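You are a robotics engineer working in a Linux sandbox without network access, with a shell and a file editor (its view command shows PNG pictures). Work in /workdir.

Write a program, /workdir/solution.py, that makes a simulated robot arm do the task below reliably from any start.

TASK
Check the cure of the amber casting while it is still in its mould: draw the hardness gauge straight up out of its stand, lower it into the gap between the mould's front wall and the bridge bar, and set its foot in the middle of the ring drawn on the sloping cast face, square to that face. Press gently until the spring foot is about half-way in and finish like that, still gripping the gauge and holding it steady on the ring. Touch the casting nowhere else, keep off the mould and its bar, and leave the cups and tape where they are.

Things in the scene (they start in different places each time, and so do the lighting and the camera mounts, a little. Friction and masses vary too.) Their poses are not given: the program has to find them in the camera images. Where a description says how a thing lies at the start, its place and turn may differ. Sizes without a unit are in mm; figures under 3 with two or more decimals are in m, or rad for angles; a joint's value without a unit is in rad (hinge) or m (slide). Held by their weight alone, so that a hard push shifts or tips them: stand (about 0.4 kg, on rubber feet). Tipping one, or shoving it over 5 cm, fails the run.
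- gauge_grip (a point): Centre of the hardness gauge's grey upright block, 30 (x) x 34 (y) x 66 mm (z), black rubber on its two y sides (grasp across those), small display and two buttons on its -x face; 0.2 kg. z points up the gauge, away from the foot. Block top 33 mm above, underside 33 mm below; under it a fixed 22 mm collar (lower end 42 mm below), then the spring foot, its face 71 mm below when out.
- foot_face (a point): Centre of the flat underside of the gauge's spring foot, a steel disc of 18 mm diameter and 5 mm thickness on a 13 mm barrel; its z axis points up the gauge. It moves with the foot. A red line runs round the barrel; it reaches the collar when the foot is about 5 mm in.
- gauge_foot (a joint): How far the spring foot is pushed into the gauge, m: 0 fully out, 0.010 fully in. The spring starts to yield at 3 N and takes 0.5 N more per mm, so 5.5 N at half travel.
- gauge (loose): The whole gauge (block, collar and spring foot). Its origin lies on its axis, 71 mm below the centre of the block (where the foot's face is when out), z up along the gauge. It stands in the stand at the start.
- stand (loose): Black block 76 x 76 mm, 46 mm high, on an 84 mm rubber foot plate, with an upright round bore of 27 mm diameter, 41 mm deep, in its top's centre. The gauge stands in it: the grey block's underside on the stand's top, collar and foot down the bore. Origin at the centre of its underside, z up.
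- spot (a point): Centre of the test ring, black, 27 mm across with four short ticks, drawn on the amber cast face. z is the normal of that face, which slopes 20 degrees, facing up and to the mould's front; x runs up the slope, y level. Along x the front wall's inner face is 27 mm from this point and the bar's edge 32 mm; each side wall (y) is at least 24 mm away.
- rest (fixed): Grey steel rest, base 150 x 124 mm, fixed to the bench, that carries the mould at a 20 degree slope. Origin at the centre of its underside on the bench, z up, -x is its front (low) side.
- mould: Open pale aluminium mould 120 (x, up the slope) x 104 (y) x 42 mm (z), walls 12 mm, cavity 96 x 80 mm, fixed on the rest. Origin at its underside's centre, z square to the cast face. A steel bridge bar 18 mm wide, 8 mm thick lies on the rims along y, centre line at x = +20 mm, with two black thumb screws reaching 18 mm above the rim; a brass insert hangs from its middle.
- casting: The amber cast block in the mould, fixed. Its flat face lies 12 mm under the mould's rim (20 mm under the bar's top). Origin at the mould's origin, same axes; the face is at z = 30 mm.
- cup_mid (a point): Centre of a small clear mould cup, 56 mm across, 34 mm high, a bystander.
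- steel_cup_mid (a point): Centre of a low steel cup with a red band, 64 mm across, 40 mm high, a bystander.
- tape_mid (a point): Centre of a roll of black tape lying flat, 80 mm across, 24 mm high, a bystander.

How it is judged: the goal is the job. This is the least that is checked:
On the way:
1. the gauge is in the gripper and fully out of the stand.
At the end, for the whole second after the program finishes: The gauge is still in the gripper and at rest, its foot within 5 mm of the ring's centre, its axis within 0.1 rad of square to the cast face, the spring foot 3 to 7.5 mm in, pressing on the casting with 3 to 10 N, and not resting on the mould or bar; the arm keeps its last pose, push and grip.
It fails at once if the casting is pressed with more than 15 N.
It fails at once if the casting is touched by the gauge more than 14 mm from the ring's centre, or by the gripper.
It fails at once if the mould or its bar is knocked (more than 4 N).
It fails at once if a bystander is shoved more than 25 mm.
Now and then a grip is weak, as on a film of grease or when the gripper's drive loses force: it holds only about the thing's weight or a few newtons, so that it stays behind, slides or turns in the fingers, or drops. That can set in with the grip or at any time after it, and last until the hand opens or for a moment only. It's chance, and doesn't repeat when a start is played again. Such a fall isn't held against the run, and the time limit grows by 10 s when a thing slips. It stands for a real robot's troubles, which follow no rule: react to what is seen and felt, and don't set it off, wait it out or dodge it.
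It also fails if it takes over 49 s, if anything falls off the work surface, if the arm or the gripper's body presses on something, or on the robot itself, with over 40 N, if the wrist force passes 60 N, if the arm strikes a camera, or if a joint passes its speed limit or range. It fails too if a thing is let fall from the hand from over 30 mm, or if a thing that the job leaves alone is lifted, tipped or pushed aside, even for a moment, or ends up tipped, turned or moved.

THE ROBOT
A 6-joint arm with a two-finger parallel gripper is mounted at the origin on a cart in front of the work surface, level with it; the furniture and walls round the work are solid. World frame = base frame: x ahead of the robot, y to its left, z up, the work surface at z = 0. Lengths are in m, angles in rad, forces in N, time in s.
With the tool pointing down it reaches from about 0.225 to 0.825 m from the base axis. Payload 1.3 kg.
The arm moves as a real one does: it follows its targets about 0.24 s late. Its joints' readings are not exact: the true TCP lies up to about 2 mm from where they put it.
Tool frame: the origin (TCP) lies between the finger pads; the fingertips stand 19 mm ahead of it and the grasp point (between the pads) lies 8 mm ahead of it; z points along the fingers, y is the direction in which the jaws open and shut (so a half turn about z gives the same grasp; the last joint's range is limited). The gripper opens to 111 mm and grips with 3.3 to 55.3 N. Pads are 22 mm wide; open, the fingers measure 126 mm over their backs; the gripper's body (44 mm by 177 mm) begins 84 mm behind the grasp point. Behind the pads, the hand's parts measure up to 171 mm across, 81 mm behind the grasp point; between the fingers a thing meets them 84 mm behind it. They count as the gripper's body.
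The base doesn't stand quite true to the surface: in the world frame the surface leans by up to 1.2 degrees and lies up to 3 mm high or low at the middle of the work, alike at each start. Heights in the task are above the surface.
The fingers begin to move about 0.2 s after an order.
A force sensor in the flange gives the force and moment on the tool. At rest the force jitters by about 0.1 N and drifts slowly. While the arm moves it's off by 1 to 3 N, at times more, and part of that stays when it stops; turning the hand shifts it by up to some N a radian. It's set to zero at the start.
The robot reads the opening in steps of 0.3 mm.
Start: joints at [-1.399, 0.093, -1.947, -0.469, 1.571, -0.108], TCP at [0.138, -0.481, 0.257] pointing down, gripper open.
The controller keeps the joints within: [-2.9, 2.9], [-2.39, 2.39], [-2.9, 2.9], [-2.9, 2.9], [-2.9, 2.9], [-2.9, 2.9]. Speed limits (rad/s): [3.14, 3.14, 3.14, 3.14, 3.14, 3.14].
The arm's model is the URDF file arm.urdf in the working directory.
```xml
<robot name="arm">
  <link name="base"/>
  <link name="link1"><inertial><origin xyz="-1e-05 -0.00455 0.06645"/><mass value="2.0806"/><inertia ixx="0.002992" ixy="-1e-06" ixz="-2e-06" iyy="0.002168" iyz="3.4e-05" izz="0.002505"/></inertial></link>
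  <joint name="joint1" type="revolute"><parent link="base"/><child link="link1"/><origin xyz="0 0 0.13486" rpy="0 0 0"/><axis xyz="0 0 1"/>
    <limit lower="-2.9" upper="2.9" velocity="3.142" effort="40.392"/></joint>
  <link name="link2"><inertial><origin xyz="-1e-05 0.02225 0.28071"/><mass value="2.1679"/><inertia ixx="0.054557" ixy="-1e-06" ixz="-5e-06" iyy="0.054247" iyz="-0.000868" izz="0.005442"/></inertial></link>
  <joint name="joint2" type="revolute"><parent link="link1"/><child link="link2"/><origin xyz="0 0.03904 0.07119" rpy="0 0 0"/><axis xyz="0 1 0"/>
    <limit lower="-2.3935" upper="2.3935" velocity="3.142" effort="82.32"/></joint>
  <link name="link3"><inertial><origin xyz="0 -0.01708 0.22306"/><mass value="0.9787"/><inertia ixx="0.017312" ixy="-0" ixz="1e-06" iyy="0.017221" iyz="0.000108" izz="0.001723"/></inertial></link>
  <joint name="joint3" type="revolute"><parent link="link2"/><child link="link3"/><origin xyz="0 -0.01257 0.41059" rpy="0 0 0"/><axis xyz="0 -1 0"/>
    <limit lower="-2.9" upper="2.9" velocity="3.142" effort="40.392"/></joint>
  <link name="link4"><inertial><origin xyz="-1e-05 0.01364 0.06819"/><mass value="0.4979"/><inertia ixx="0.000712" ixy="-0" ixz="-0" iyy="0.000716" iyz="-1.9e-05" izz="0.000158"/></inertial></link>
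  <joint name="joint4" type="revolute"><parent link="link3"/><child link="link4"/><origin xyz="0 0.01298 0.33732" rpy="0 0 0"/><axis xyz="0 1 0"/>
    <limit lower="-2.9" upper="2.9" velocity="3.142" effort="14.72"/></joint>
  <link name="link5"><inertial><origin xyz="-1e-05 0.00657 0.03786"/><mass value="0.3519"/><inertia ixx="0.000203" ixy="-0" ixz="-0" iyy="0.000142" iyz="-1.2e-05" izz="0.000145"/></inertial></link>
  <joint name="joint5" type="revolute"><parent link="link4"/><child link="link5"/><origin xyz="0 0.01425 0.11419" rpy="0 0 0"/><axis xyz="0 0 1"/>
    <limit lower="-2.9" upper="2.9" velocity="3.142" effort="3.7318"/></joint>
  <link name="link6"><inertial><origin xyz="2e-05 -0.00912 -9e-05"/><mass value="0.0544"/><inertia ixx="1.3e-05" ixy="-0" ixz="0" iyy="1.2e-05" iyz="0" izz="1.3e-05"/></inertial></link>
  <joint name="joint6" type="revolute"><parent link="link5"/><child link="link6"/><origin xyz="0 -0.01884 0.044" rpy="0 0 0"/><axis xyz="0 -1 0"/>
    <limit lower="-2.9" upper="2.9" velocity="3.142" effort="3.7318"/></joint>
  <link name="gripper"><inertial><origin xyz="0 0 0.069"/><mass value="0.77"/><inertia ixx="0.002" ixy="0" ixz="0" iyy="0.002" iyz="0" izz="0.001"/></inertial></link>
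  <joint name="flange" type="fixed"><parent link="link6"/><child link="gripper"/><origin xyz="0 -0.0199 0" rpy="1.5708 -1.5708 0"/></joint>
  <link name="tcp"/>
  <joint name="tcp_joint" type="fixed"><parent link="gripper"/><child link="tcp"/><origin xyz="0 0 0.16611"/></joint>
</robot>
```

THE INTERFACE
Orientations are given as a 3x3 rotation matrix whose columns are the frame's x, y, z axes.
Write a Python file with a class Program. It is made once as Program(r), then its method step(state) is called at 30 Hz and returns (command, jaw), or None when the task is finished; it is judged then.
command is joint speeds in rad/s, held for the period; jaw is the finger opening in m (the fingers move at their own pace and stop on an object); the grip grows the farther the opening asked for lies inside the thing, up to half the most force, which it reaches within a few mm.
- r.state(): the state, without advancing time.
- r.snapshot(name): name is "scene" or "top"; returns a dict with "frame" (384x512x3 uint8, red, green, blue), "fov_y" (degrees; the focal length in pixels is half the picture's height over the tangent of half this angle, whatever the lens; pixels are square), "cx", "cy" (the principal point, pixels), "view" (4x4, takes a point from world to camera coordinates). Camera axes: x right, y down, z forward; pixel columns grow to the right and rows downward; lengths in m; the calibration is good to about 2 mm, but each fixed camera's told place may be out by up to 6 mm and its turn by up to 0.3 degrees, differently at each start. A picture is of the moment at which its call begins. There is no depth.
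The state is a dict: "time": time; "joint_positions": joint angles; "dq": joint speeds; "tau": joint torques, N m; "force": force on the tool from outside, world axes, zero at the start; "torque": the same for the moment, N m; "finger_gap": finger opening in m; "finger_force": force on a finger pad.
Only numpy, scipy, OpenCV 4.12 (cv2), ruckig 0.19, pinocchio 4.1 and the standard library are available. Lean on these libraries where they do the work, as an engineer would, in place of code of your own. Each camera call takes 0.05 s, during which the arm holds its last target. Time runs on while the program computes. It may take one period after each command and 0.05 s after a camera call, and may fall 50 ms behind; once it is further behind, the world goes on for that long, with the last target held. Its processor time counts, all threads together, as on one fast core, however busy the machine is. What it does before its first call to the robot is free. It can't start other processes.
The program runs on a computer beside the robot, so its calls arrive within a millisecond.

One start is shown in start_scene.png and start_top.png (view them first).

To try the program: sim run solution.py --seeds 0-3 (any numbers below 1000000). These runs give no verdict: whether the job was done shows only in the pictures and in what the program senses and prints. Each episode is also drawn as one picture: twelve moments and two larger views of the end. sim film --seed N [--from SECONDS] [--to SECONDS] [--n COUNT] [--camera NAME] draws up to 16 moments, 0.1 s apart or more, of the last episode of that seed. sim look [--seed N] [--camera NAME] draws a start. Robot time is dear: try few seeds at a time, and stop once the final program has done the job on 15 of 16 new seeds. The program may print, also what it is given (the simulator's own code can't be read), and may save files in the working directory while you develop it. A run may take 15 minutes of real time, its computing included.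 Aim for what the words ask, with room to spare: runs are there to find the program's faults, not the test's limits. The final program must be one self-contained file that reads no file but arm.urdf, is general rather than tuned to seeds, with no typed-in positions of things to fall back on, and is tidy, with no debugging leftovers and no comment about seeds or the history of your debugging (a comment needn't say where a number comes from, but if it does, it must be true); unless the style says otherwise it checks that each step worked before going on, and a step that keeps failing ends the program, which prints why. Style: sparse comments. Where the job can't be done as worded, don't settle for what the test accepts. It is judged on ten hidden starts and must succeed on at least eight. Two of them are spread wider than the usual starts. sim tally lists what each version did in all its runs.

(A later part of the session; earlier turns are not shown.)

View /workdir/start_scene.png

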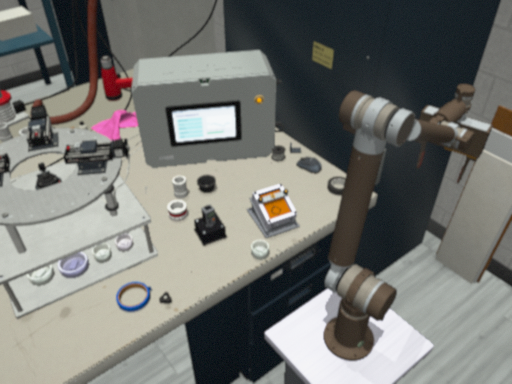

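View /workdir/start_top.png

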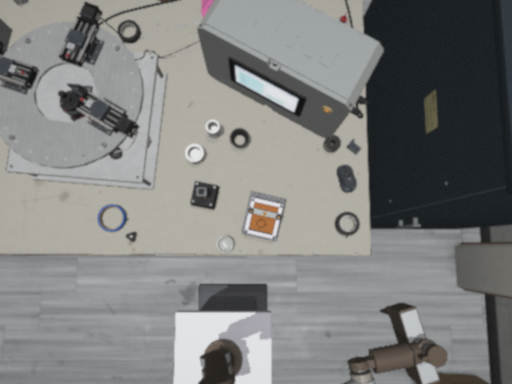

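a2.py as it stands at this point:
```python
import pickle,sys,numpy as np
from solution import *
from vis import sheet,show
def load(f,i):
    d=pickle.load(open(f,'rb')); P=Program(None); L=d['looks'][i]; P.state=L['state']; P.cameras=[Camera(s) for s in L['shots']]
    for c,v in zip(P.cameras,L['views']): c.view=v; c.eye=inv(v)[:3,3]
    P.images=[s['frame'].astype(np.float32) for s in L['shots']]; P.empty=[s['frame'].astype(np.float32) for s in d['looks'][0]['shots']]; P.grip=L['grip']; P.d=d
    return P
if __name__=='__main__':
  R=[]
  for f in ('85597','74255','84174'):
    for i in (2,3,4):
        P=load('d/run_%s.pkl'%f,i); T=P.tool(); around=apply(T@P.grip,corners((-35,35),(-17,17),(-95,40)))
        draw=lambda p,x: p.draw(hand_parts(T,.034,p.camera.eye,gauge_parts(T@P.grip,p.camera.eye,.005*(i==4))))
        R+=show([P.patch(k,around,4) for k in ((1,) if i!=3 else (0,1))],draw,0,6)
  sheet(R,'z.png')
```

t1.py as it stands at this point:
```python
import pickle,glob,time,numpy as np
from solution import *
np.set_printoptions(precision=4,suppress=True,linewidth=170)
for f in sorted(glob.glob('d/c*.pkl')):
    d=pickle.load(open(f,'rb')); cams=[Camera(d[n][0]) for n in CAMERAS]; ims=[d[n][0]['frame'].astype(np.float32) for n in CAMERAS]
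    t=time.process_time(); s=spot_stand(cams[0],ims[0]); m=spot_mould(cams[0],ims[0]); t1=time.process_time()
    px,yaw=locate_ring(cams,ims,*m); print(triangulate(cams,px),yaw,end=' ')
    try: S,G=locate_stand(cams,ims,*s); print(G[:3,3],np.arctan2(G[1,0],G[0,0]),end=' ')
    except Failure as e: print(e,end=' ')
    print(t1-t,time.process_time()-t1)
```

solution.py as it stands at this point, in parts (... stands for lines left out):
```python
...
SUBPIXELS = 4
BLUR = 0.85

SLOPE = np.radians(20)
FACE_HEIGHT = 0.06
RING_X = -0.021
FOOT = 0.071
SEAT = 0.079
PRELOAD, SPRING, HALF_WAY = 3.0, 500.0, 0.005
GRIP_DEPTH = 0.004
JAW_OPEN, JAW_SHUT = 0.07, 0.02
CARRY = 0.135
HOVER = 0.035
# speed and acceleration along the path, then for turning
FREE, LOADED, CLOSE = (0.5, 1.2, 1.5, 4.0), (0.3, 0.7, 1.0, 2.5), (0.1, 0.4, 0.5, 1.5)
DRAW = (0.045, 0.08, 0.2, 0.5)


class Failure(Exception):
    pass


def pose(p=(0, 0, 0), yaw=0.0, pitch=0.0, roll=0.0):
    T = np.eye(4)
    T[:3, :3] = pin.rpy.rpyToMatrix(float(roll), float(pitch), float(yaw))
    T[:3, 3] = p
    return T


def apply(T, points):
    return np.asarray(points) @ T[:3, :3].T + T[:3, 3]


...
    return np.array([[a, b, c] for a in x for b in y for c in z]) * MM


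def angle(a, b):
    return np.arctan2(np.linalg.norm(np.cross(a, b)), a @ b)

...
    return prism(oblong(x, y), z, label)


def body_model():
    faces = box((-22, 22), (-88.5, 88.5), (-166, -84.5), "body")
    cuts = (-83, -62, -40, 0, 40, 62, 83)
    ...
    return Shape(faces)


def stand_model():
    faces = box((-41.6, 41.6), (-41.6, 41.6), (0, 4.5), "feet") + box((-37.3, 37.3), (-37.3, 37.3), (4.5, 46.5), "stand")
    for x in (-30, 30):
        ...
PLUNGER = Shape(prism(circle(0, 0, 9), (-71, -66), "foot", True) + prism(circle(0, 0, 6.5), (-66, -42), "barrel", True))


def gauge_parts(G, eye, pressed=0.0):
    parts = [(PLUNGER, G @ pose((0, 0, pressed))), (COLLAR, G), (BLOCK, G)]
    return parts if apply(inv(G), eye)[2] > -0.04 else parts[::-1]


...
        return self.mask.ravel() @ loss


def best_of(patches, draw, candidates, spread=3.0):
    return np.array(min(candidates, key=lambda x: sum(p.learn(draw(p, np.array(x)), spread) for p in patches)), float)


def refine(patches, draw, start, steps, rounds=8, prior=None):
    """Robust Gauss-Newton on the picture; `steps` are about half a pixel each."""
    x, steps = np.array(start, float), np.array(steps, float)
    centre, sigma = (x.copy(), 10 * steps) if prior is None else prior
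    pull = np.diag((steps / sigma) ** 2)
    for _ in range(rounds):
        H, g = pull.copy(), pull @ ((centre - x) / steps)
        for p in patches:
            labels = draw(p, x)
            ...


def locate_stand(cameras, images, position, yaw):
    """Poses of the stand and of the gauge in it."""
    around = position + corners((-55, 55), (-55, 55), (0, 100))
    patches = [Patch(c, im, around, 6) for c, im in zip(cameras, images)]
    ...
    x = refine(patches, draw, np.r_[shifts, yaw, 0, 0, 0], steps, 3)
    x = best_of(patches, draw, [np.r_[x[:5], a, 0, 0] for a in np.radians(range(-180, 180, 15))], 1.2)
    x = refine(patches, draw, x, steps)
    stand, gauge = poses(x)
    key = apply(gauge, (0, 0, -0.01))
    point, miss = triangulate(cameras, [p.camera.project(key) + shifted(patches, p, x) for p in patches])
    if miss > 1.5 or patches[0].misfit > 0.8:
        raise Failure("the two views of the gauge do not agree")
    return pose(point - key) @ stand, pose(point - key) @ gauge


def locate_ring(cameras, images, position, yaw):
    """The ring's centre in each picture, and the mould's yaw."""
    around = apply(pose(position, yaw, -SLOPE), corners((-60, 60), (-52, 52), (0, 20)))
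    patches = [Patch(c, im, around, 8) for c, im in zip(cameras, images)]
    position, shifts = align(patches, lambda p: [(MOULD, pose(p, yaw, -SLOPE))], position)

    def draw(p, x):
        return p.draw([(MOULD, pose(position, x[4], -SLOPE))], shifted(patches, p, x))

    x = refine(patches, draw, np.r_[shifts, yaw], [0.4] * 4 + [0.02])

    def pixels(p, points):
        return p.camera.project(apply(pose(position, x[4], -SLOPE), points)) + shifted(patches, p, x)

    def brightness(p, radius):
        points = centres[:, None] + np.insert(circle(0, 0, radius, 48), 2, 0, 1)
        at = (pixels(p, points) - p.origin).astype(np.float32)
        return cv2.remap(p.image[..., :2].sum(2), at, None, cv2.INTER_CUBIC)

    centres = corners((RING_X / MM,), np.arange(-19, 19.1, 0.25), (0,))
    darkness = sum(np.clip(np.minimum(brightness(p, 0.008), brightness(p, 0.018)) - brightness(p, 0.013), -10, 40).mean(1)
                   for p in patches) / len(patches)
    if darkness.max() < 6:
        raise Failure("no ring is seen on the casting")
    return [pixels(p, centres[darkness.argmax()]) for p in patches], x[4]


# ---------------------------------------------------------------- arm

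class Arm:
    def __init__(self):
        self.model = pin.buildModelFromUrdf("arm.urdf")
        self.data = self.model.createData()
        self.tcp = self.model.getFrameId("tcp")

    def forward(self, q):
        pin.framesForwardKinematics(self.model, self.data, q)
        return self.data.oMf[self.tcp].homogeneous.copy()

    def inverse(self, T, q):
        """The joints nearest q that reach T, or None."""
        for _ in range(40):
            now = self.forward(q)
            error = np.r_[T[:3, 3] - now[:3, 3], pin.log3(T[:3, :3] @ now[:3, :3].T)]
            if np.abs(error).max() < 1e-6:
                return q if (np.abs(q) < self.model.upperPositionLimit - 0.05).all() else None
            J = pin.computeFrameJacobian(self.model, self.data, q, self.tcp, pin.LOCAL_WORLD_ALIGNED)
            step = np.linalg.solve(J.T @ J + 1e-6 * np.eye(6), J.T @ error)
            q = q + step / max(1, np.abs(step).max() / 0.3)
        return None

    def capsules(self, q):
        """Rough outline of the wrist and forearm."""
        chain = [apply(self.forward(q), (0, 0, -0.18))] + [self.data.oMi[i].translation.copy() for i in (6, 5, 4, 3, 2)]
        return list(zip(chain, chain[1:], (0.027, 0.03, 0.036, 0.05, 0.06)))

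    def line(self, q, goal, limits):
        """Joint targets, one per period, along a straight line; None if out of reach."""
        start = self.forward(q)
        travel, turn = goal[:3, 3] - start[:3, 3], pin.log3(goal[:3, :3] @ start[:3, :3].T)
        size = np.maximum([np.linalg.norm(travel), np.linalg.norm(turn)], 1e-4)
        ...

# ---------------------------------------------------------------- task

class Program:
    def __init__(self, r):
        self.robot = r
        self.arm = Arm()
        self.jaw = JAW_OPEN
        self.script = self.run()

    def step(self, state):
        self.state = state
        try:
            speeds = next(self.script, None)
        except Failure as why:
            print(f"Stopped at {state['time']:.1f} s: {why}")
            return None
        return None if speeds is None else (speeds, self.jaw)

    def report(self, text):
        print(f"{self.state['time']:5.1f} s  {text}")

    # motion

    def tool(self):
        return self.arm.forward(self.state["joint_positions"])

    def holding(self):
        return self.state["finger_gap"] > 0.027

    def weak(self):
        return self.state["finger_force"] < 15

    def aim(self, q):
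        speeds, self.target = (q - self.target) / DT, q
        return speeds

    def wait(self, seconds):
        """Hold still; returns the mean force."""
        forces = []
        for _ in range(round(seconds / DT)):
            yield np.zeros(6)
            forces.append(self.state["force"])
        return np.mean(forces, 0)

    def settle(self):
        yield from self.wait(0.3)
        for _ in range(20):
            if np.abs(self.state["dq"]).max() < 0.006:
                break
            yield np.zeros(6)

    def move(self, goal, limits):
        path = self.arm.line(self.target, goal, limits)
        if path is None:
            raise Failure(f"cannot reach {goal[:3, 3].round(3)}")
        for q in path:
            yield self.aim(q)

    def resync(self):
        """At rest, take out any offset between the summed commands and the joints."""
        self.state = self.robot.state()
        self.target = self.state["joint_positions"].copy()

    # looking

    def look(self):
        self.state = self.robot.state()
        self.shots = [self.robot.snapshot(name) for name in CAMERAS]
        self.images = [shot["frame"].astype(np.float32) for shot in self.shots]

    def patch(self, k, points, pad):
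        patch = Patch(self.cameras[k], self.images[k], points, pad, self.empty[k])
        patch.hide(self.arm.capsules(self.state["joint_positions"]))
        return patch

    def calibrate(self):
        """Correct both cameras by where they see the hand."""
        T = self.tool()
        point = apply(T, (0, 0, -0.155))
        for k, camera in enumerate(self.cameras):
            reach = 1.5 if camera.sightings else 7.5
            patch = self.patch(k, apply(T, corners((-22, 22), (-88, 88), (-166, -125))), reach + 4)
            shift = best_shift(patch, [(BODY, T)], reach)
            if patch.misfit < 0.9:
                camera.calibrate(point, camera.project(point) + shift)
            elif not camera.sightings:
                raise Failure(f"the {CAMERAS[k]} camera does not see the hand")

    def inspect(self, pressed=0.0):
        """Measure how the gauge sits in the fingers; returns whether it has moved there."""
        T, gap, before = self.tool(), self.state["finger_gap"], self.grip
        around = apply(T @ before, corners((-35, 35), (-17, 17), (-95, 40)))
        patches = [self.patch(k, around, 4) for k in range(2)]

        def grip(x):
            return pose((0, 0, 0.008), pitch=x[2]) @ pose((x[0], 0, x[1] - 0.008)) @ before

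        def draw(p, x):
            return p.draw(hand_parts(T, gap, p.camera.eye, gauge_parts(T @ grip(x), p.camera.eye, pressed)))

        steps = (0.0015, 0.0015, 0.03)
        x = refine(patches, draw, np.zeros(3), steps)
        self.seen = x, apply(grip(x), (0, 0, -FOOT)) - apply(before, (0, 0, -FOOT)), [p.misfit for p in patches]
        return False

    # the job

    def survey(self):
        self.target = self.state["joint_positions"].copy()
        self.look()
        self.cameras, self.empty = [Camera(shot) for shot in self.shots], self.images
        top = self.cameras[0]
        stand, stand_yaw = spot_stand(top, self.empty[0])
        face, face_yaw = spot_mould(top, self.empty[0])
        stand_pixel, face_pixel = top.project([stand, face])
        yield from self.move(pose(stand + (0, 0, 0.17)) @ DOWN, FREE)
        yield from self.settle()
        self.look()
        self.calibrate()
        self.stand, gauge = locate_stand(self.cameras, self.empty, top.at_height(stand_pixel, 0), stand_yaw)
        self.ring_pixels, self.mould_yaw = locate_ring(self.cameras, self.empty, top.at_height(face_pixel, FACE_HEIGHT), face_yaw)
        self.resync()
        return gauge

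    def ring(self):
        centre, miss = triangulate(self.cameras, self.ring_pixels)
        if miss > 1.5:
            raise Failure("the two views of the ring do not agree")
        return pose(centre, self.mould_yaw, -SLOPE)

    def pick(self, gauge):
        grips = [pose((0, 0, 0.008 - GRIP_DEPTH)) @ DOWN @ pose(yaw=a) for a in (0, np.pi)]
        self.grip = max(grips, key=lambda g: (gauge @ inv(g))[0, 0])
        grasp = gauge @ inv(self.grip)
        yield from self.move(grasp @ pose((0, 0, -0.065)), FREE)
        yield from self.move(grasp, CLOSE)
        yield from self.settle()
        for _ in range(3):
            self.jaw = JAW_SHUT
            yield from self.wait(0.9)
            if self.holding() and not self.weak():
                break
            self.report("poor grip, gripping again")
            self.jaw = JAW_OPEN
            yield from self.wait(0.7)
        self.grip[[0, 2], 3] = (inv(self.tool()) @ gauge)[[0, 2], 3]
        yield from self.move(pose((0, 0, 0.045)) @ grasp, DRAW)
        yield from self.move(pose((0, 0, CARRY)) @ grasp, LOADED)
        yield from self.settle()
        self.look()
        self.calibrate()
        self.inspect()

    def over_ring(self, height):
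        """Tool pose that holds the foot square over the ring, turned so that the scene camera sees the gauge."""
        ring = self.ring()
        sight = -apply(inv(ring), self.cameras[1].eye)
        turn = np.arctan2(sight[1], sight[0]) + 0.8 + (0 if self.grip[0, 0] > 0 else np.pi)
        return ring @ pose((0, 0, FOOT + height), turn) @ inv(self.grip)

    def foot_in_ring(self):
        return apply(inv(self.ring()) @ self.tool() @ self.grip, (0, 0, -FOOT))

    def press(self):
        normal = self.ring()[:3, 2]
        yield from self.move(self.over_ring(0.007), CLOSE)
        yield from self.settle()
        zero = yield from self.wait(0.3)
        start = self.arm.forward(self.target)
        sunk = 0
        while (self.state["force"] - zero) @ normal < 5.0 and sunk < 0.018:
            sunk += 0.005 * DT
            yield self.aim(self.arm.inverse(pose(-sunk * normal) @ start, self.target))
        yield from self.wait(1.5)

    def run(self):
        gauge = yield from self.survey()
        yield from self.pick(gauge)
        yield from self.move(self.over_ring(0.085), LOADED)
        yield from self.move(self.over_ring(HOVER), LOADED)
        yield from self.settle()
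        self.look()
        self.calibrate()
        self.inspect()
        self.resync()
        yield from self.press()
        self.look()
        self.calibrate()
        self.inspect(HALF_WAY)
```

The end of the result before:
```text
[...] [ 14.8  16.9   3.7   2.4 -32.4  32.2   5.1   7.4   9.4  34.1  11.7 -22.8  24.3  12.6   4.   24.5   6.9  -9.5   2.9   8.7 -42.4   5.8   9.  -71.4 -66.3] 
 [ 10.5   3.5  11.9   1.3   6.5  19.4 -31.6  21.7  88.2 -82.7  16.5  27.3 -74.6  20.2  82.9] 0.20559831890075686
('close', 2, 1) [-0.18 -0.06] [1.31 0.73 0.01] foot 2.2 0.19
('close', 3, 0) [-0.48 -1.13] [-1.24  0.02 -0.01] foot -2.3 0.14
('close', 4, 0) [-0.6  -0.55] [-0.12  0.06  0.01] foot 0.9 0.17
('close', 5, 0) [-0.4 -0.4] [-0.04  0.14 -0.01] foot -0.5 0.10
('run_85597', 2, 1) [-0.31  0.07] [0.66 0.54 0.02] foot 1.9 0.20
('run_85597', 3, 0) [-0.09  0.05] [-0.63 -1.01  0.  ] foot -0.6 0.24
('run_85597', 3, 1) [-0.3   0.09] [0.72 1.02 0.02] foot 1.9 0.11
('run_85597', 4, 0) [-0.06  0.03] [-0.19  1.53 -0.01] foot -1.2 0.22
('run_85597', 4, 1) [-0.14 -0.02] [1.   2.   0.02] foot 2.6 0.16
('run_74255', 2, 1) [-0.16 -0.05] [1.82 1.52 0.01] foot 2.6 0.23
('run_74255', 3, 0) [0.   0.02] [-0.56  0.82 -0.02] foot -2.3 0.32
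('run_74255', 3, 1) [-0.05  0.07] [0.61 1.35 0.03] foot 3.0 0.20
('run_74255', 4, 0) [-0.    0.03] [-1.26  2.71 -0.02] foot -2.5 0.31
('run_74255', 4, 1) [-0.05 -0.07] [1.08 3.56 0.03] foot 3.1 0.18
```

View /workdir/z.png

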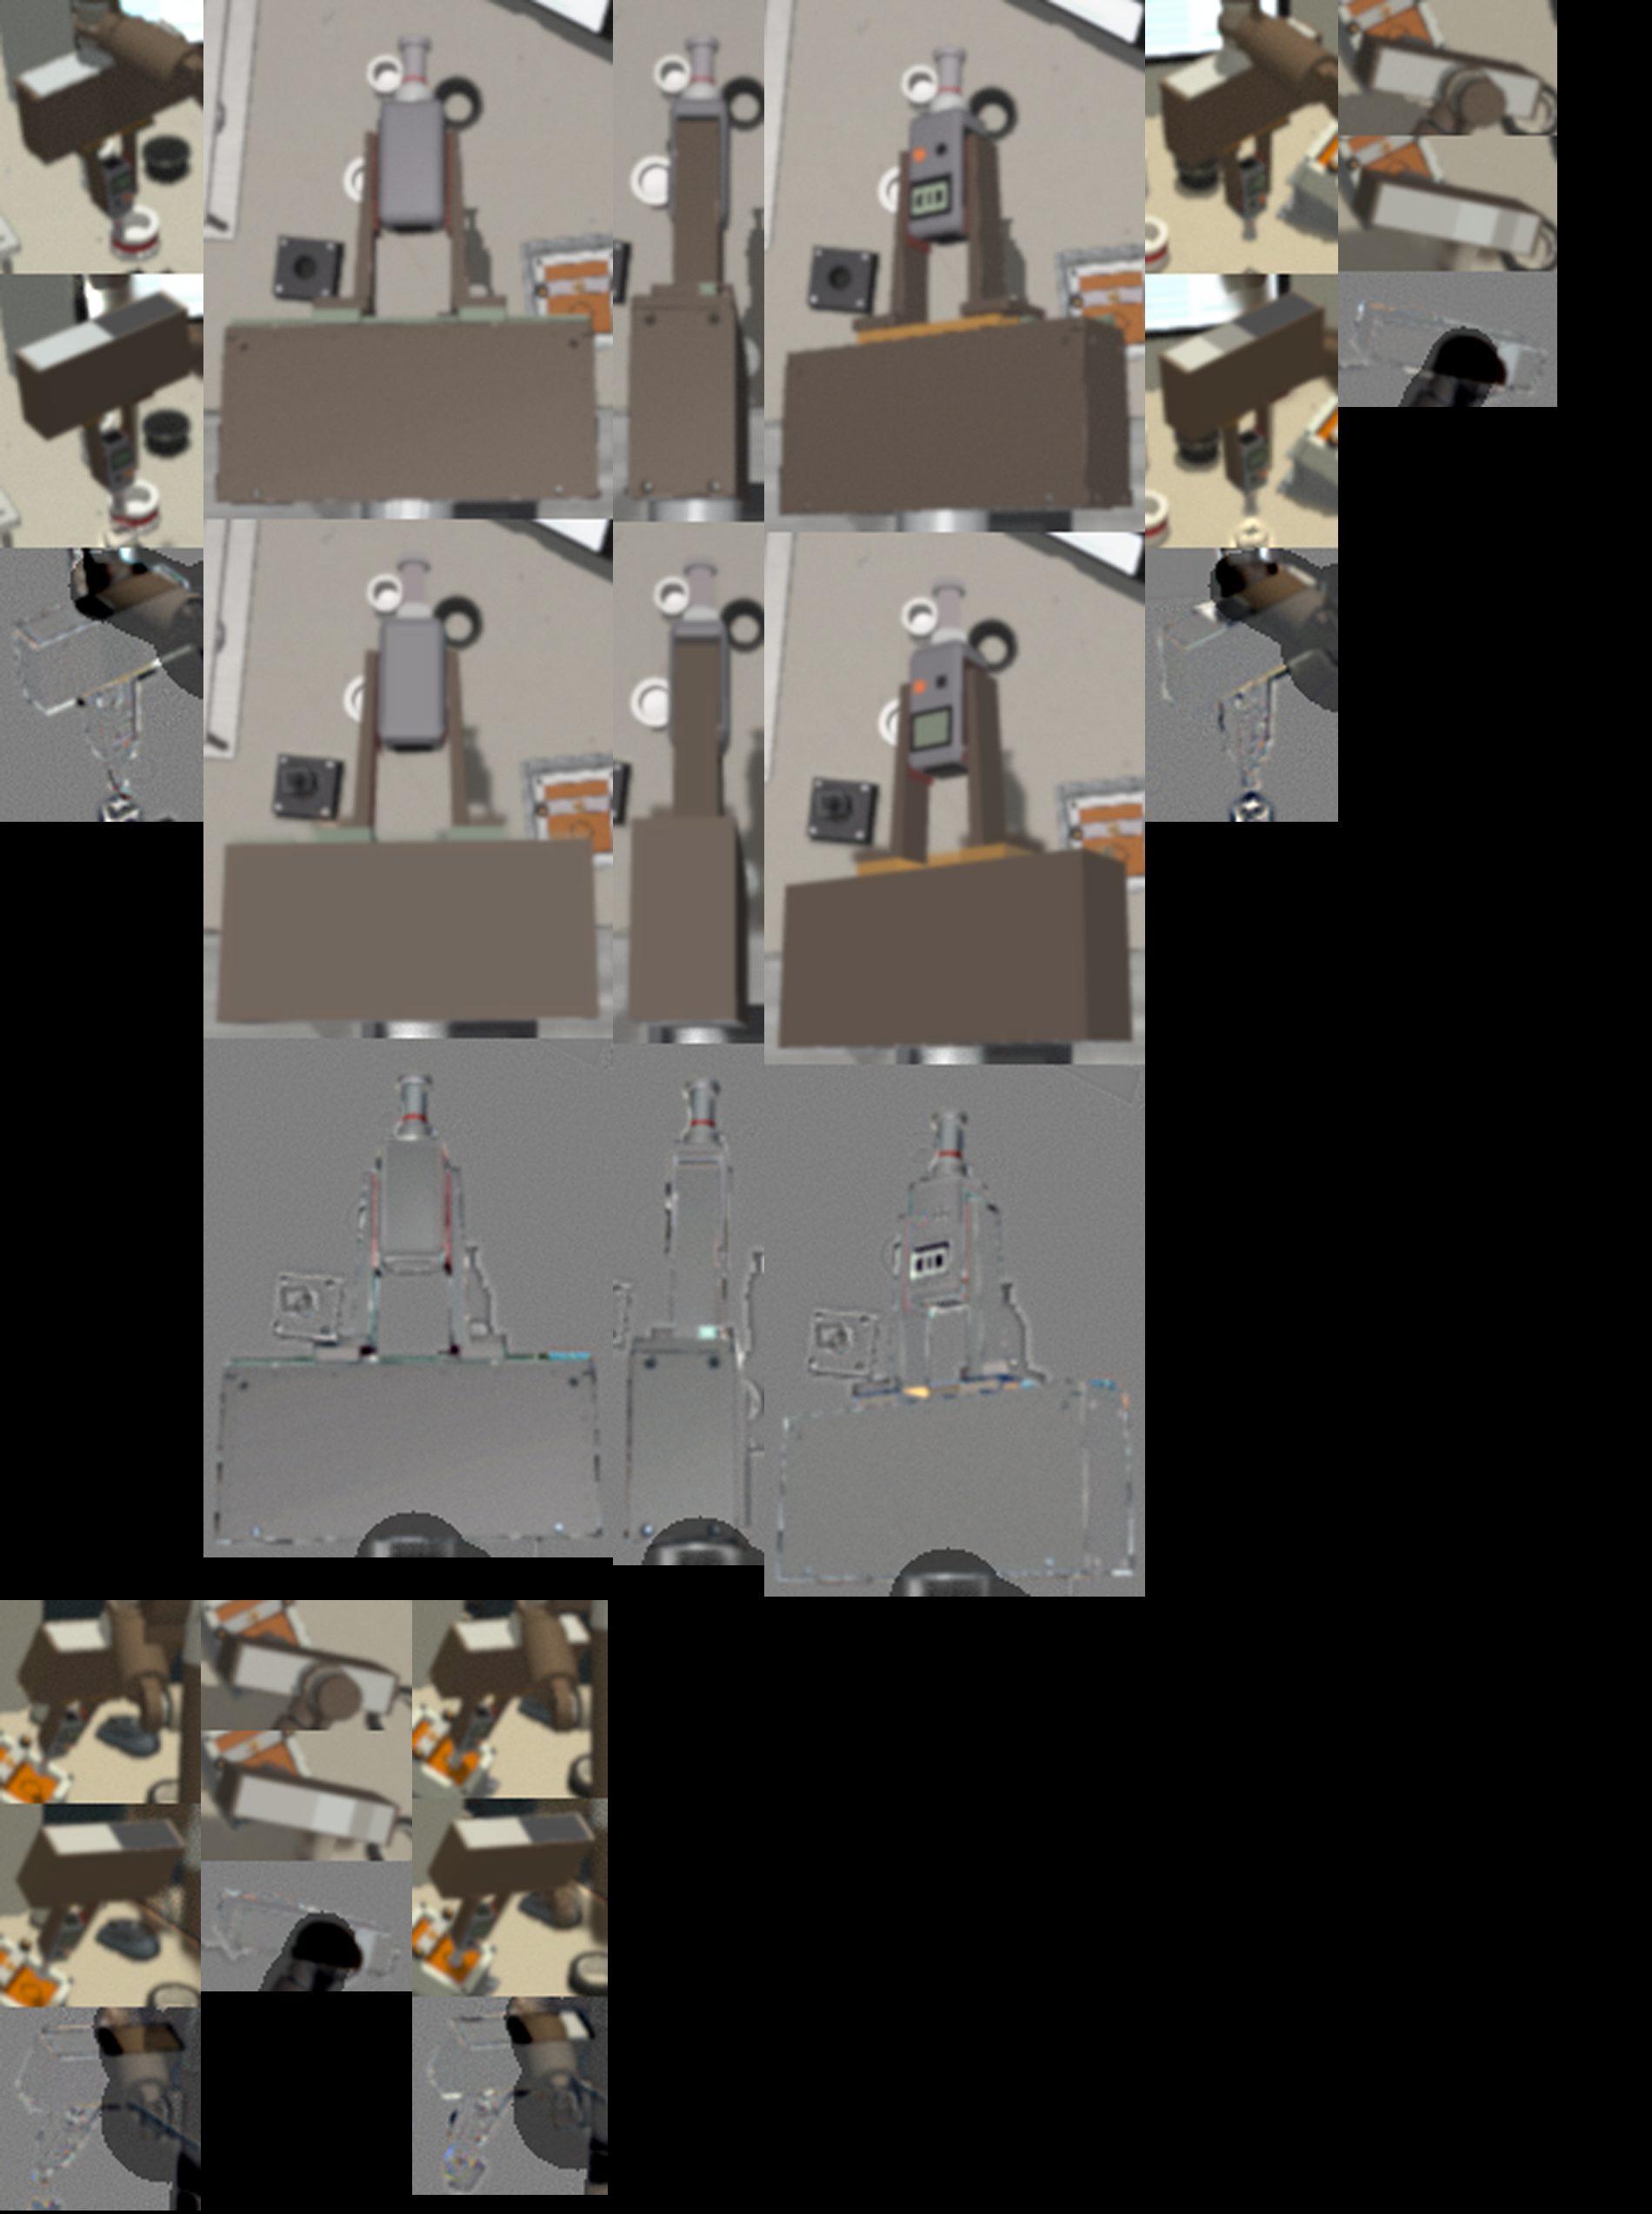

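```bash
cd /workdir; python3 - <<'E'
s=open('solution.py').read()
def rep(a,b,new):
    global s
    i=s.index(a); j=s.index(b,i) if b else len(s); s=s[:i]+new+s[j:]
rep("SLOPE = ","def pose(",'''SLOPE = np.radians(20)
FACE_HEIGHT = 0.06  # first guess only
RING_X = -0.021
FOOT = 0.071  # block centre to foot face
SEAT = 0.079  # bench to block centre, in the stand
PRELOAD, SPRING, HALF_WAY = 3.0, 500.0, 0.005
GRASP_POINT = 0.008
JAW_OPEN, JAW_SHUT = 0.07, 0.02
CARRY, HOVER = 0.135, 0.045
PARK = (0.18, -0.21, 0.25)

# speed and acceleration along the path, then for turning
FREE = (0.5, 1.2, 1.5, 4.0)
LOADED = (0.3, 0.7, 1.2, 2.5)
CLOSE = (0.1, 0.4, 0.5, 1.5)
SLIDE = (0.03, 0.03, 0.2, 0.5)
CREEP = (0.005, 0.05, 0.05, 0.2)


class Failure(Exception):
    pass


class Dropped(Exception):
    pass


''')
rep("def body_model","def stand_model",'''def octagon(x, y, c):
    return [(x, c - y), (x, y - c), (x - c, y), (c - x, y), (-x, y - c), (-x, c - y), (c - x, -y), (x - c, -y)]


def body_model():
    faces = box((-21.7, 21.7), (-88.2, 88.2), (-166, -83), "body")
    cuts = (-83, -62, -40, 0, 40, 62, 83)
    for y in zip(cuts, cuts[1:]):
        faces += rect(2, -1, -166, (-20.1, 20.1), y, f"plate{y}")
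    return Shape(faces)


def finger_model(side):
    def section(half_width, y):
        return oblong((-half_width, half_width), sorted(side * np.array(y)))

    faces = prism(section(10.5, (3.5, 12)), (-76, 19.4), f"finger{side}", upper=section(10.5, (1.3, 6.5)))
    faces += prism(section(16.5, (2, 27)), (-84, -74.6), f"slide{side}")
    return Shape(faces + rect(1, -side, 0, (-10.5, 10.5), (-31.6, 19.4), "pad"))


def block_model():
    waist, end = octagon(14.8, 16.8, 3.7), octagon(12.4, 14.4, 2.2)
    faces = prism(end, (-32.4, -27.3), "heel", upper=waist)[:-1] + prism(waist, (-27.3, 27.2), "block")[:-2]
    faces += prism(waist, (27.2, 32.2), "crown", upper=end) + box((-7.4, 7.4), (-9.4, 9.4), (32.2, 34.1), "cap")
    for side in (-1, 1):
        faces += rect(1, side, side * 17, (-11.7, 11.7), (-23, 24), f"rubber{side}")
    faces += rect(0, -1, -15, (-12.6, 12.6), (4, 24.5), "bezel") + rect(0, -1, -15, (-10.6, 10.6), (6, 22.5), "display")
    faces += rect(0, -1, -16, (-10, -4), (-12.5, -6.5), "orange") + rect(0, -1, -16, (4, 10), (-12.5, -6.5), "button")
    return Shape(faces)


''')
rep("COLLAR = ","\n\ndef gauge_parts",'''COLLAR = Shape(prism(circle(0, 0, 9), (-42, -33), "collar", True))
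PLUNGER = Shape(prism(circle(0, 0, 9), (-71, -66), "foot", True) + prism(circle(0, 0, 6), (-66, -42), "barrel", True))
''')
rep("def best_of","def refine",'''def cost(patches, draw, x, spread=3.0):
    return sum(p.learn(draw(p, np.array(x)), spread) for p in patches)


def best_of(patches, draw, candidates, spread=3.0):
    return np.array(min(candidates, key=lambda x: cost(patches, draw, x, spread)), float)


''')
s=s.replace("rounds=8, prior=None):","rounds=8):").replace('''    centre, sigma = (x.copy(), 10 * steps) if prior is None else prior
    pull = np.diag((steps / sigma) ** 2)
''','').replace("H, g = pull.copy(), pull @ ((centre - x) / steps)","H, g = 0.01 * np.eye(len(x)), 0.01 * (start - x) / steps")
s=s.replace('"""Poses of the stand and of the gauge in it."""','"""Poses of the stand and of the gauge in it; None if it is empty."""')
rep("    stand, gauge = poses(x)","def locate_ring",'''    stand, gauge = poses(x)
    bare = cost(patches, lambda p, x: p.draw([(STAND, stand)], shifted(patches, p, x)), x)
    if bare < cost(patches, draw, x) + 40:
        return None
    key = apply(gauge, (0, 0, -0.01))
    point, miss = triangulate(cameras, [p.camera.project(key) + shifted(patches, p, x) for p in patches])
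    if miss > 2:
        raise Failure("the two views of the gauge do not agree")
    return pose(point - key) @ stand, pose(point - key) @ gauge


def locate_fallen(cameras, images, empty, stand):
    """Pose of the gauge lying on the bench, from what has changed since the start."""
    top, bench = cameras[0], stand[2, 3]
    changed = (np.abs(cv2.GaussianBlur(images[0] - empty[0], (0, 0), 0.7)).max(2) > 12).astype(np.uint8)
    cv2.circle(changed, np.rint(top.project(apply(stand, (0, 0, SEAT)))).astype(int).tolist(), 11, 0, -1)
    count, labels, stats, centres = cv2.connectedComponentsWithStats(cv2.morphologyEx(changed, cv2.MORPH_CLOSE, np.ones((3, 3))))

    def lying(x):
        return pose(x[:3], x[3], np.pi / 2 + x[4]) @ pose(yaw=roll)

    def draw(p, x):
        return p.draw(gauge_parts(lying(x), p.camera.eye))

    found = []
    for i in range(1, count):
        middle = top.at_height(centres[i], bench + 0.016)
        if not (100 < stats[i, 4] < 900 and in_reach(middle)):
            continue
        along = np.linalg.eigh(np.cov(np.nonzero(labels == i)))[1][::-1, 1]
        axis = top.at_height(centres[i] + along, middle[2]) - middle
        around = middle + corners((-65, 65), (-65, 65), (0, 15))
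        patches = [Patch(c, im, around, 3, e) for c, im, e in zip(cameras, images, empty)]
        bare = cost(patches, lambda p, x: p.draw([]), 0)
        for yaw in np.arctan2(axis[1], axis[0]) + np.array([0, np.pi]):
            roll = 0
            x = best_of(patches, draw, [np.r_[apply(pose(middle, yaw), (a, b, 0)), yaw + c, 0]
                                        for a in (0, 0.008, 0.016) for b in (-0.006, 0, 0.006) for c in (-0.15, 0, 0.15)])
            for roll in np.arange(4) * np.pi / 2:
                x = refine(patches, draw, x, [0.0015] * 3 + [0.04] * 2, 3)
                found.append((bare - cost(patches, draw, x), lying(x)))
    gain, gauge = max(found, key=lambda f: f[0], default=(0, None))
    if gain < 60:
        raise Failure("the gauge is not in sight")
    if gauge[2, 3] > bench + 0.03 or abs(gauge[2, 2]) > 0.35:
        raise Failure("the gauge has fallen where it cannot be picked up")
    return gauge


def locate_held(patches, tool, gap, grip, pressed):
    """How far the gauge has slid (tool x, z) and turned between the pads."""
    def draw(p, x):
        held = gauge_parts(tool @ slipped(grip, x), p.camera.eye, pressed)
        return p.draw(hand_parts(tool, gap, p.camera.eye, held))

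    steps = (0.0015, 0.0015, 0.03)
    near = refine(patches, draw, np.zeros(3), steps)
    far = best_of(patches[1:], draw, [(0, z, a) for z in np.arange(-24, 43, 6) * MM for a in np.arange(-0.6, 0.61, 0.12)])
    far = refine(patches, draw, far, steps)
    return far if cost(patches, draw, far) < cost(patches, draw, near) - 10 else near


def slipped(grip, x):
    return pose((0, 0, GRASP_POINT), pitch=x[2]) @ pose((x[0], 0, x[1] - GRASP_POINT)) @ grip


''')
rep("class Program:",None,'''class Program:
    def __init__(self, r):
        self.robot = r
        self.arm = Arm()
        self.jaw = JAW_OPEN
        self.grip = None  # the gauge's pose in the tool frame while it is held
        self.script = self.run()

    def step(self, state):
        self.state = state
        try:
            speeds = next(self.script, None)
        except Failure as why:
            self.report(f"giving up: {why}")
            return None
        return None if speeds is None else (speeds, self.jaw)

    def report(self, text):
        print(f"{self.state['time']:5.1f} s  {text}")

    # motion

    def tool(self):
        return self.arm.forward(self.state["joint_positions"])

    def weak(self):
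        return self.state["finger_force"] < 15

    def aim(self, q):
        speeds, self.target = (q - self.target) / DT, q
        yield speeds
        if self.grip is not None and self.state["finger_gap"] < 0.026:
            raise Dropped

    def wait(self, seconds):
        """Hold still; returns the mean force."""
        forces = []
        for _ in range(round(seconds / DT)):
            yield from self.aim(self.target)
            forces.append(self.state["force"])
        return np.mean(forces, 0)

    def settle(self):
        yield from self.wait(0.3)
        for _ in range(20):
            if np.abs(self.state["dq"]).max() < 0.006:
                break
            yield from self.aim(self.target)

    def move(self, goal, limits, until=None):
        """Straight line to the goal; returns False if `until` cut it short."""
        path = self.arm.line(self.target, goal, limits)
        if path is None:
            raise Failure(f"cannot reach {goal[:3, 3].round(3)}")
        for q in path:
            yield from self.aim(q)
            if until and until():
                return False
        return True

    def shift(self, offset, limits, until=None):
        return (yield from self.move(pose(offset) @ self.arm.forward(self.target), limits, until))

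    def lower(self, goal):
        """Slow move that stops on meeting something."""
        free = self.state["force"][2]
        yield from self.move(goal, SLIDE, lambda: self.state["force"][2] > free + 5)
        for _ in range(15):
            blocked = self.state["force"][2] > free + 5
            yield from self.aim(self.state["joint_positions"].copy() if blocked else self.target)

    def release(self):
        self.grip, self.jaw = None, JAW_OPEN
        yield from self.wait(0.6)

    def resync(self):
        """At rest, take out any offset between the summed commands and the joints."""
        self.state = self.robot.state()
        self.target = self.state["joint_positions"].copy()

    # looking

    def look(self):
        self.state = self.robot.state()
        self.shots = [self.robot.snapshot(name) for name in CAMERAS]
        self.images = [shot["frame"].astype(np.float32) for shot in self.shots]

    def patch(self, k, points, pad):
        patch = Patch(self.cameras[k], self.images[k], points, pad, self.empty[k])
        patch.hide(self.arm.capsules(self.state["joint_positions"]))
        return patch

    def calibrate(self):
        """Correct both cameras by where they see the hand."""
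        T = self.tool()
        point = apply(T, (0, 0, -0.15))
        for k, camera in enumerate(self.cameras):
            reach = 1.5 if camera.sightings else 7.5
            patch = self.patch(k, apply(T, corners((-22, 22), (-88, 88), (-166, -125))), reach + 4)
            shift = best_shift(patch, [(BODY, T)], reach)
            if patch.misfit < 0.9 and np.abs(shift).max() < reach + 1:
                camera.calibrate(point, camera.project(point) + shift)
            elif not camera.sightings:
                raise Failure(f"the {CAMERAS[k]} camera does not see the hand")

    def inspect(self, pressed=0.0):
        """Update the grip from the pictures; returns how far the foot has moved in the hand."""
        self.look()
        self.calibrate()
        T = self.tool()
        around = apply(T @ self.grip, corners((-45, 45), (-17, 17), (-110, 55)))
        patches = [self.patch(k, around, 4) for k in range(len(CAMERAS))]
        x = locate_held(patches, T, self.state["finger_gap"], self.grip, pressed)
        moved = np.linalg.norm(apply(slipped(self.grip, x) - self.grip, (0, 0, -FOOT)))
        if moved < 0.004 and abs(x[2]) < 0.06:
            # no more than the measurement's own error, so it gets little weight
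            self.grip = slipped(self.grip, 0.2 * x)
            return 0.0
        self.report(f"the gauge has slid {x[1] / MM:.0f} mm and turned {x[2]:.2f} rad in the fingers")
        self.grip = slipped(self.grip, x)
        return moved

    def stop_and_inspect(self):
        yield from self.settle()
        moved = self.inspect()
        self.resync()
        return moved

    def ring(self):
        centre, miss = triangulate(self.cameras, self.ring_pixels)
        if miss > 2:
            raise Failure("the two views of the ring do not agree")
        return pose(centre, self.mould_yaw, -SLOPE)

    def survey(self):
        """Find everything; returns the gauge's pose."""
        self.resync()
        self.look()
        self.cameras, self.empty = [Camera(shot) for shot in self.shots], self.images
        top = self.cameras[0]
        stand, stand_yaw = spot_stand(top, self.empty[0])
        face, face_yaw = spot_mould(top, self.empty[0])
        stand_pixel, face_pixel = top.project([stand, face])
        yield from self.move(pose(stand + (0, 0, 0.17)) @ DOWN, FREE)
        yield from self.settle()
        self.look()
        self.calibrate()
        found = locate_stand(self.cameras, self.empty, top.at_height(stand_pixel, 0), stand_yaw)
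        if found is None:
            raise Failure("there is no gauge in the stand")
        self.stand, gauge = found
        face = top.at_height(face_pixel, FACE_HEIGHT)
        self.ring_pixels, self.mould_yaw = locate_ring(self.cameras, self.empty, face, face_yaw)
        self.resync()
        return gauge

    def find_again(self):
        """Take the empty hand out of the way; returns the gauge's pose."""
        yield from self.release()
        yield from self.shift((0, 0, max(0.01, 0.19 - self.tool()[2, 3])), FREE)
        yield from self.park()
        yield from self.wait(0.2)
        self.look()
        yaw = np.arctan2(self.stand[1, 0], self.stand[0, 0])
        found = locate_stand(self.cameras, self.images, self.stand[:3, 3], yaw)
        if found is None:
            return locate_fallen(self.cameras, self.images, self.empty, self.stand)
        self.stand, gauge = found
        return gauge

    def park(self):
        goal = pose(PARK, -0.5) @ DOWN
        if self.arm.line(self.target, goal, FREE) is None:
            yield from self.move(pose(self.tool()[:3, 3], np.copysign(1.2, self.tool()[1, 0])) @ DOWN, FREE)
        yield from self.move(goal, FREE)

    # handling

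    def shut(self, gauge, grip):
        """Close on the gauge; returns whether the grip is firm."""
        self.jaw = JAW_SHUT
        yield from self.wait(0.8)
        if not 0.026 < self.state["finger_gap"] < 0.04:
            raise Dropped
        self.grip = grip.copy()
        self.grip[[0, 2], 3] = (inv(self.tool()) @ gauge)[[0, 2], 3]
        return not self.weak()

    def draw_out(self, gauge):
        """Take the gauge from the stand; returns whether it is held firmly, clear of it."""
        grips = [pose((0, 0, GRASP_POINT - 0.004)) @ DOWN @ pose(yaw=a) for a in (0, np.pi)]
        grip = max(grips, key=lambda g: (gauge @ inv(g))[0, 0])
        grasp = gauge @ inv(grip)
        yield from self.move(pose((0, 0, 0.075)) @ grasp, FREE)
        yield from self.wait(0.2)
        yield from self.move(grasp, CLOSE)
        yield from self.settle()
        for _ in range(3):
            if (yield from self.shut(gauge, grip)):
                if (yield from self.move(pose((0, 0, 0.028)) @ grasp, SLIDE, self.weak)):
                    break
                yield from self.lower(grasp)
            self.report("weak grip, gripping again")
            yield from self.release()
            yield from self.move(grasp, CLOSE)
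        else:
            raise Failure("the gripper does not hold")
        yield from self.move(pose((0, 0, CARRY)) @ grasp, LOADED)
        moved = yield from self.stop_and_inspect()
        return moved < 0.008 and not self.weak()

    def clear_of_fixtures(self, T):
        """Whether the open hand at T keeps off the stand and the mould."""
        fingers = corners((-11, 11), (-45, -33, 33, 45), np.linspace(-80, 19, 6))
        points = apply(T, np.vstack([fingers, corners((-22, 22), np.linspace(-88, 88, 9), (-166, -125, -76))]))
        face = self.ring() @ pose((-RING_X, 0, 0))
        return not any(((apply(inv(frame), points) > low) & (apply(inv(frame), points) < high)).all(1).any()
                       for frame, low, high in ((self.stand, (-0.045, -0.045, -1), (0.045, 0.045, 0.052)),
                                                (face, (-0.08, -0.068, -1), (0.08, 0.068, 0.035))))

    def pick_up(self, gauge):
        """Lift a fallen gauge, with the hand leaning so that it can then stand it upright."""
        yaw = np.arctan2(gauge[1, 2], gauge[0, 2])
        for lean in (0.8, 0.55):
            options = [pose(gauge[:3, 3] + (0, 0, 0.006), yaw, lean) @ DOWN @ pose((0, 0, -GRASP_POINT), a) for a in (0, np.pi)]
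            for grasp in sorted(options, key=lambda T: -T[0, 0]):
                path = self.arm.line(self.target, pose((0, 0, 0.15)) @ grasp, FREE)
                if path and self.arm.inverse(grasp, path[-1]) is not None and self.clear_of_fixtures(grasp):
                    yield from self.move(pose((0, 0, 0.15)) @ grasp, FREE)
                    yield from self.move(pose((0, 0, 0.03)) @ grasp, LOADED)
                    yield from self.settle()
                    yield from self.lower(grasp)
                    yield from self.shut(gauge, inv(grasp) @ gauge)
                    yield from self.move(pose((0, 0, 0.18)) @ grasp, LOADED)
                    return
        raise Failure("the fallen gauge is out of reach")

    def put_back(self):
        """Stand the held gauge in the bore, so that it can be gripped afresh."""
        self.report("returning the gauge to its stand")

        def seated(yaw, height=0.0):
            return pose(apply(self.stand, (0, 0, SEAT + height)), yaw) @ inv(self.grip)

        def awkwardness(yaw):
            T = seated(yaw)
            turn = np.linalg.norm(pin.log3(T[:3, :3].T @ self.tool()[:3, :3]))
            return abs(T[0, 1]) + 0.1 * turn + (2 * T[0, 2] if T[2, 2] > -0.88 else 0)

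        for yaw in sorted(np.radians(range(0, 360, 15)), key=awkwardness):
            path = self.arm.line(self.target, seated(yaw, CARRY), LOADED)
            if path and self.arm.inverse(seated(yaw), path[-1]) is not None:
                break
        for _ in range(2):
            yield from self.move(seated(yaw, CARRY), LOADED)
            yield from self.stop_and_inspect()
            yield from self.move(seated(yaw, 0.075), LOADED)
            yield from self.move(seated(yaw, 0.046), CLOSE)
            yield from self.wait(0.3)
            yield from self.lower(seated(yaw, -0.001))
            if self.tool()[2, 3] < seated(yaw, 0.015)[2, 3]:
                return
        raise Failure("the gauge does not go into its stand")

    # pressing

    def over_ring(self, height):
        """Tool pose that holds the foot square over the ring, turned so that the scene camera sees the gauge."""
        ring = self.ring()
        sight = -apply(inv(ring), self.cameras[1].eye)
        turn = np.arctan2(sight[1], sight[0]) + 0.8 + (0 if self.grip[0, 0] > 0 else np.pi)
        return ring @ pose((0, 0, FOOT + height), turn) @ inv(self.grip)

    def press(self):
        """From the hover, push the foot half-way in; returns what went wrong, if anything."""
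        ring = self.ring()
        normal = ring[:3, 2]

        def height():
            return self.tool()[:3, 3] @ normal

        hovering = yield from self.wait(0.15)
        yield from self.move(self.over_ring(0.006), CLOSE)
        yield from self.settle()
        zero = yield from self.wait(0.3)
        if (zero - hovering) @ normal > 2.3:
            return "early contact"
        if (yield from self.move(self.over_ring(-0.012), CREEP, lambda: (self.state["force"] - zero) @ normal > 2)):
            return "no contact"
        contact = height()

        def gauge_depth():
            """The foot's travel by force, averaged with the arm's travel unless the gauge has slid."""
            force = ((yield from self.wait(0.35)) - zero) @ normal
            by_force, by_travel = (force - PRELOAD) / SPRING, contact - height()
            return force, by_force if by_travel > by_force + 0.003 else (by_force + by_travel) / 2

        push = self.arm.forward(self.target)[:3, 3] @ normal - contact + HALF_WAY + 0.0004
        for _ in range(3):
            yield from self.shift(-push * normal, CREEP)
            yield from self.wait(0.4)
            force, depth = yield from gauge_depth()
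            if abs(depth - HALF_WAY) < 0.0008:
                break
            push = np.clip(HALF_WAY - depth, -0.004, 0.004)
        else:
            return "the push does not hold"

        self.inspect(depth)
        force, depth = yield from gauge_depth()
        held = inv(self.ring()) @ self.tool() @ self.grip
        off, tilt = np.linalg.norm(apply(held, (0, 0, -FOOT))[:2]), np.arccos(min(1, held[2, 2]))
        self.report(f"{force:.1f} N, foot {depth / MM:.1f} mm in, {off / MM:.1f} mm off centre, {tilt:.2f} rad off square")
        if abs(depth - HALF_WAY) > 0.0014:
            return "the push does not hold"
        if off > 0.003 or tilt > 0.06:
            return "the foot is not true on the ring"
        return None

    def test_casting(self):
        """Carry the gauge over and press; returns False, clear of the mould, if it needs a new grip."""
        yield from self.move(self.over_ring(0.09), LOADED)
        for _ in range(3):
            yield from self.move(self.over_ring(HOVER), LOADED)
            moved = yield from self.stop_and_inspect()
            if self.weak() or abs(self.grip[0, 2]) > 0.35 or abs(self.grip[2, 3]) > 0.03:
                break
            if moved:
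                continue
            trouble = yield from self.press()
            if not trouble:
                return True
            self.report(trouble)
            yield from self.shift(0.035 * self.ring()[:3, 2], CLOSE)
            if trouble == "the push does not hold":
                break
        yield from self.shift((0, 0, 0.06), LOADED)
        return False

    def run(self):
        gauge = yield from self.survey()
        for _ in range(5):
            try:
                if gauge[2, 2] < 0.9:
                    yield from self.pick_up(gauge)
                elif (yield from self.draw_out(gauge)) and (yield from self.test_casting()):
                    self.report("done")
                    return
                yield from self.put_back()
            except Dropped:
                self.report("the gauge is not in the fingers")
            gauge = yield from self.find_again()
        raise Failure("the gauge keeps slipping")
''')
rep("def angle(","inv = np","")
open('solution.py','w').write(s)
E
cat > t2.py <<'E'
from a2 import *
import solution,time,glob
np.set_printoptions(precision=2,suppress=True,linewidth=190)
rng=np.random.default_rng(0)
for f,ii in (('close',(2,)),('run_85597',(2,3,4)),('run_74255',(2,3,4))):
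  for i in ii:
    P=load('d/%s.pkl'%f,i); T=P.tool(); g0=P.grip; out=[]
    for n in range(8):
        e=np.array([rng.uniform(-.004,.004),rng.uniform(-.03,.015),rng.uniform(-.4,.4)])*(n>0); g=slipped(g0,e)
        around=apply(T@g,corners((-45,45),(-17,17),(-110,55))); t=time.time()
        x=locate_held([P.patch(k,around,4) for k in(0,1)],T,.034,g,.005*(i==4)); t=time.time()-t
        out.append(apply(slipped(g,x)-g0,(0,0,-FOOT))[[0,2]]*1e3)
    print(f,i,*[o.round(1) for o in out],'%.2f'%t)
oc=solution.cost
def cost(p,d,x,spread=3.):
    c=oc(p,d,x,spread); L.append(c); return c
solution.cost=cost
for f,i in (('close',0),('close',3),('close',4),('run_85597',0),('run_85597',3),('run_74255',0),('run_74255',3),('run_79756',0),('run_79756',3)):
    P=load('d/%s.pkl'%f,max(i,1)); S=P.d['stand']; L=[]
    try: r=locate_stand(P.cameras,P.images if i else P.empty,S[:3,3],np.arctan2(S[1,0],S[0,0]))
    except Failure as e: r=None; print(e)
    print(f,i,np.array(L[-2:]),r and (r[1][:3,3]-S[:3,3])*1e3,triangulate(P.cameras,P.d['px'])[1])
E
OMP_NUM_THREADS=1 python3 t2.py;  OMP_NUM_THREADS=1 python3 t1.py
```

```text
close 2 [2.9 0.6] [ 2.8 -0.2] [2.8 1. ] [2.8 1. ] [2.8 0.3] [2.8 0.4] [2.7 0.9] [2.9 0.3] 0.37
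run_85597 2 [3.4 1. ] [3.6 0.6] [3.1 1.6] [-19.1  33.7] [3.1 1.7] [3.3 1. ] [3.2 1.5] [3.5 0.5] 0.41
run_85597 3 [2.8 1.5] [2.7 2.5] [2.9 1.6] [0.5 4.1] [1.4 5.5] [2.8 2.1] [2.7 1.9] [3.3 1. ] 0.37
run_85597 4 [2.7 2. ] [2.9 1.8] [2.5 2.7] [2.7 1.7] [2.9 1.8] [2.8 1.8] [2.7 2.2] [1.3 4.2] 0.33
run_74255 2 [3.2 1.7] [4.  1.8] [3.6 1.3] [ 4.5 -0.3] [3.4 1.3] [-11.2   2.5] [4.3 0.3] [ 4.6 29.9] 0.40
run_74255 3 [1.8 0.6] [2.6 5.4] [0.7 2.6] [ 2.3 -0.4] [2.6 2.1] [2.5 0.2] [2.5 2.4] [ 2.4 -0.1] 0.32
run_74255 4 [-30.2  12.6] [-29.3  14.2] [-34.7  11.2] [-29.3  14.6] [-31.1   4.8] [-29.2  14. ] [-34.2   8.2] [-33.3   4. ] 0.30
close 0 [1632.47 1033.37] [ 0.06 -0.37 79.08] 0.1868152915153587
close 3 [1922.01 1866.71] [-4.64 -0.89 78.86] 0.21966751137966867
close 4 [1376.85 1316.15] [-4.88 -2.06 78.8 ] 0.21966751137966867
run_85597 0 [1679.67  863.27] [ 0.35 -0.67 79.3 ] 0.23445490131700808
run_85597 3 [844.24 817.1 ] None 0.14149273303286236
run_74255 0 [2285.21 1529.28] [ 0.41 -0.51 78.89] 0.36740979558908293
run_74255 3 [1555.83 1497.71] [-4.69  1.52 78.51] 0.19202331052952104
run_79756 0 [1043.93  455.46] [-0.13  0.6  79.01] 0.36939849936470637
run_79756 3 [1041.36  436.42] [-0.29  0.17 79.05] 0.0970564220764345
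(array([ 0.5449, -0.2154,  0.0497]), np.float64(1.4471672847578247)) -0.4915857158926943 [0.4635 0.0548 0.0656] 0.5098272656173373 0.067320363 0.6860479910000001
(array([ 0.5378, -0.1796,  0.0646]), np.float64(0.12364661860368642)) 0.44672556884954695 [0.4622 0.0596 0.0792] 0.10619968789707135 0.05396888199999994 0.7267199280000001
(array([ 0.5408, -0.1913,  0.0448]), np.float64(0.0065705433104881195)) -0.4118687992102737 [0.5333 0.1642 0.0613] -0.04788090266862492 0.05189172900000005 0.6697525630000001
(array([ 0.4549, -0.2064,  0.061 ]), np.float64(0.914044344425804)) 0.08508885064593014 [0.5216 0.1443 0.074 ] 0.05326505013703169 0.05262382100000007 0.6970821740000002
(array([ 0.5404, -0.1844,  0.0648]), np.float64(0.5758440115338885)) -0.42242227504163365 [0.4822 0.1731 0.0753] 0.8208369475323977 0.052438449999999914 0.6830484650000002
(array([ 0.4998, -0.0544,  0.0623]), np.float64(0.8013176108947562)) -0.2127527716888001 [0.4228 0.1679 0.075 ] 0.4953978277139528 0.0532198699999995 0.7469057640000001
(array([ 0.5113, -0.1647,  0.0635]), np.float64(1.0621369333625807)) -0.12380138853875225 [0.4153 0.1389 0.0773] -0.19680998782444414 0.052936101000000235 0.7142529509999997
(array([ 0.5791, -0.1769,  0.0501]), np.float64(0.7795899211369033)) -0.27309502219679027 [0.4352 0.0518 0.0658] -0.22785640324271722 0.05164963999999994 0.6955086370000005
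Traceback (most recent call last):
  File "/workdir/t1.py", line 5, in <module>
    d=pickle.load(open(f,'rb')); cams=[Camera(d[n][0]) for n in CAMERAS]; ims=[d[n][0]['frame'].astype(np.float32) for n in CAMERAS]
                                              ~^^^
KeyError: 'top'
```

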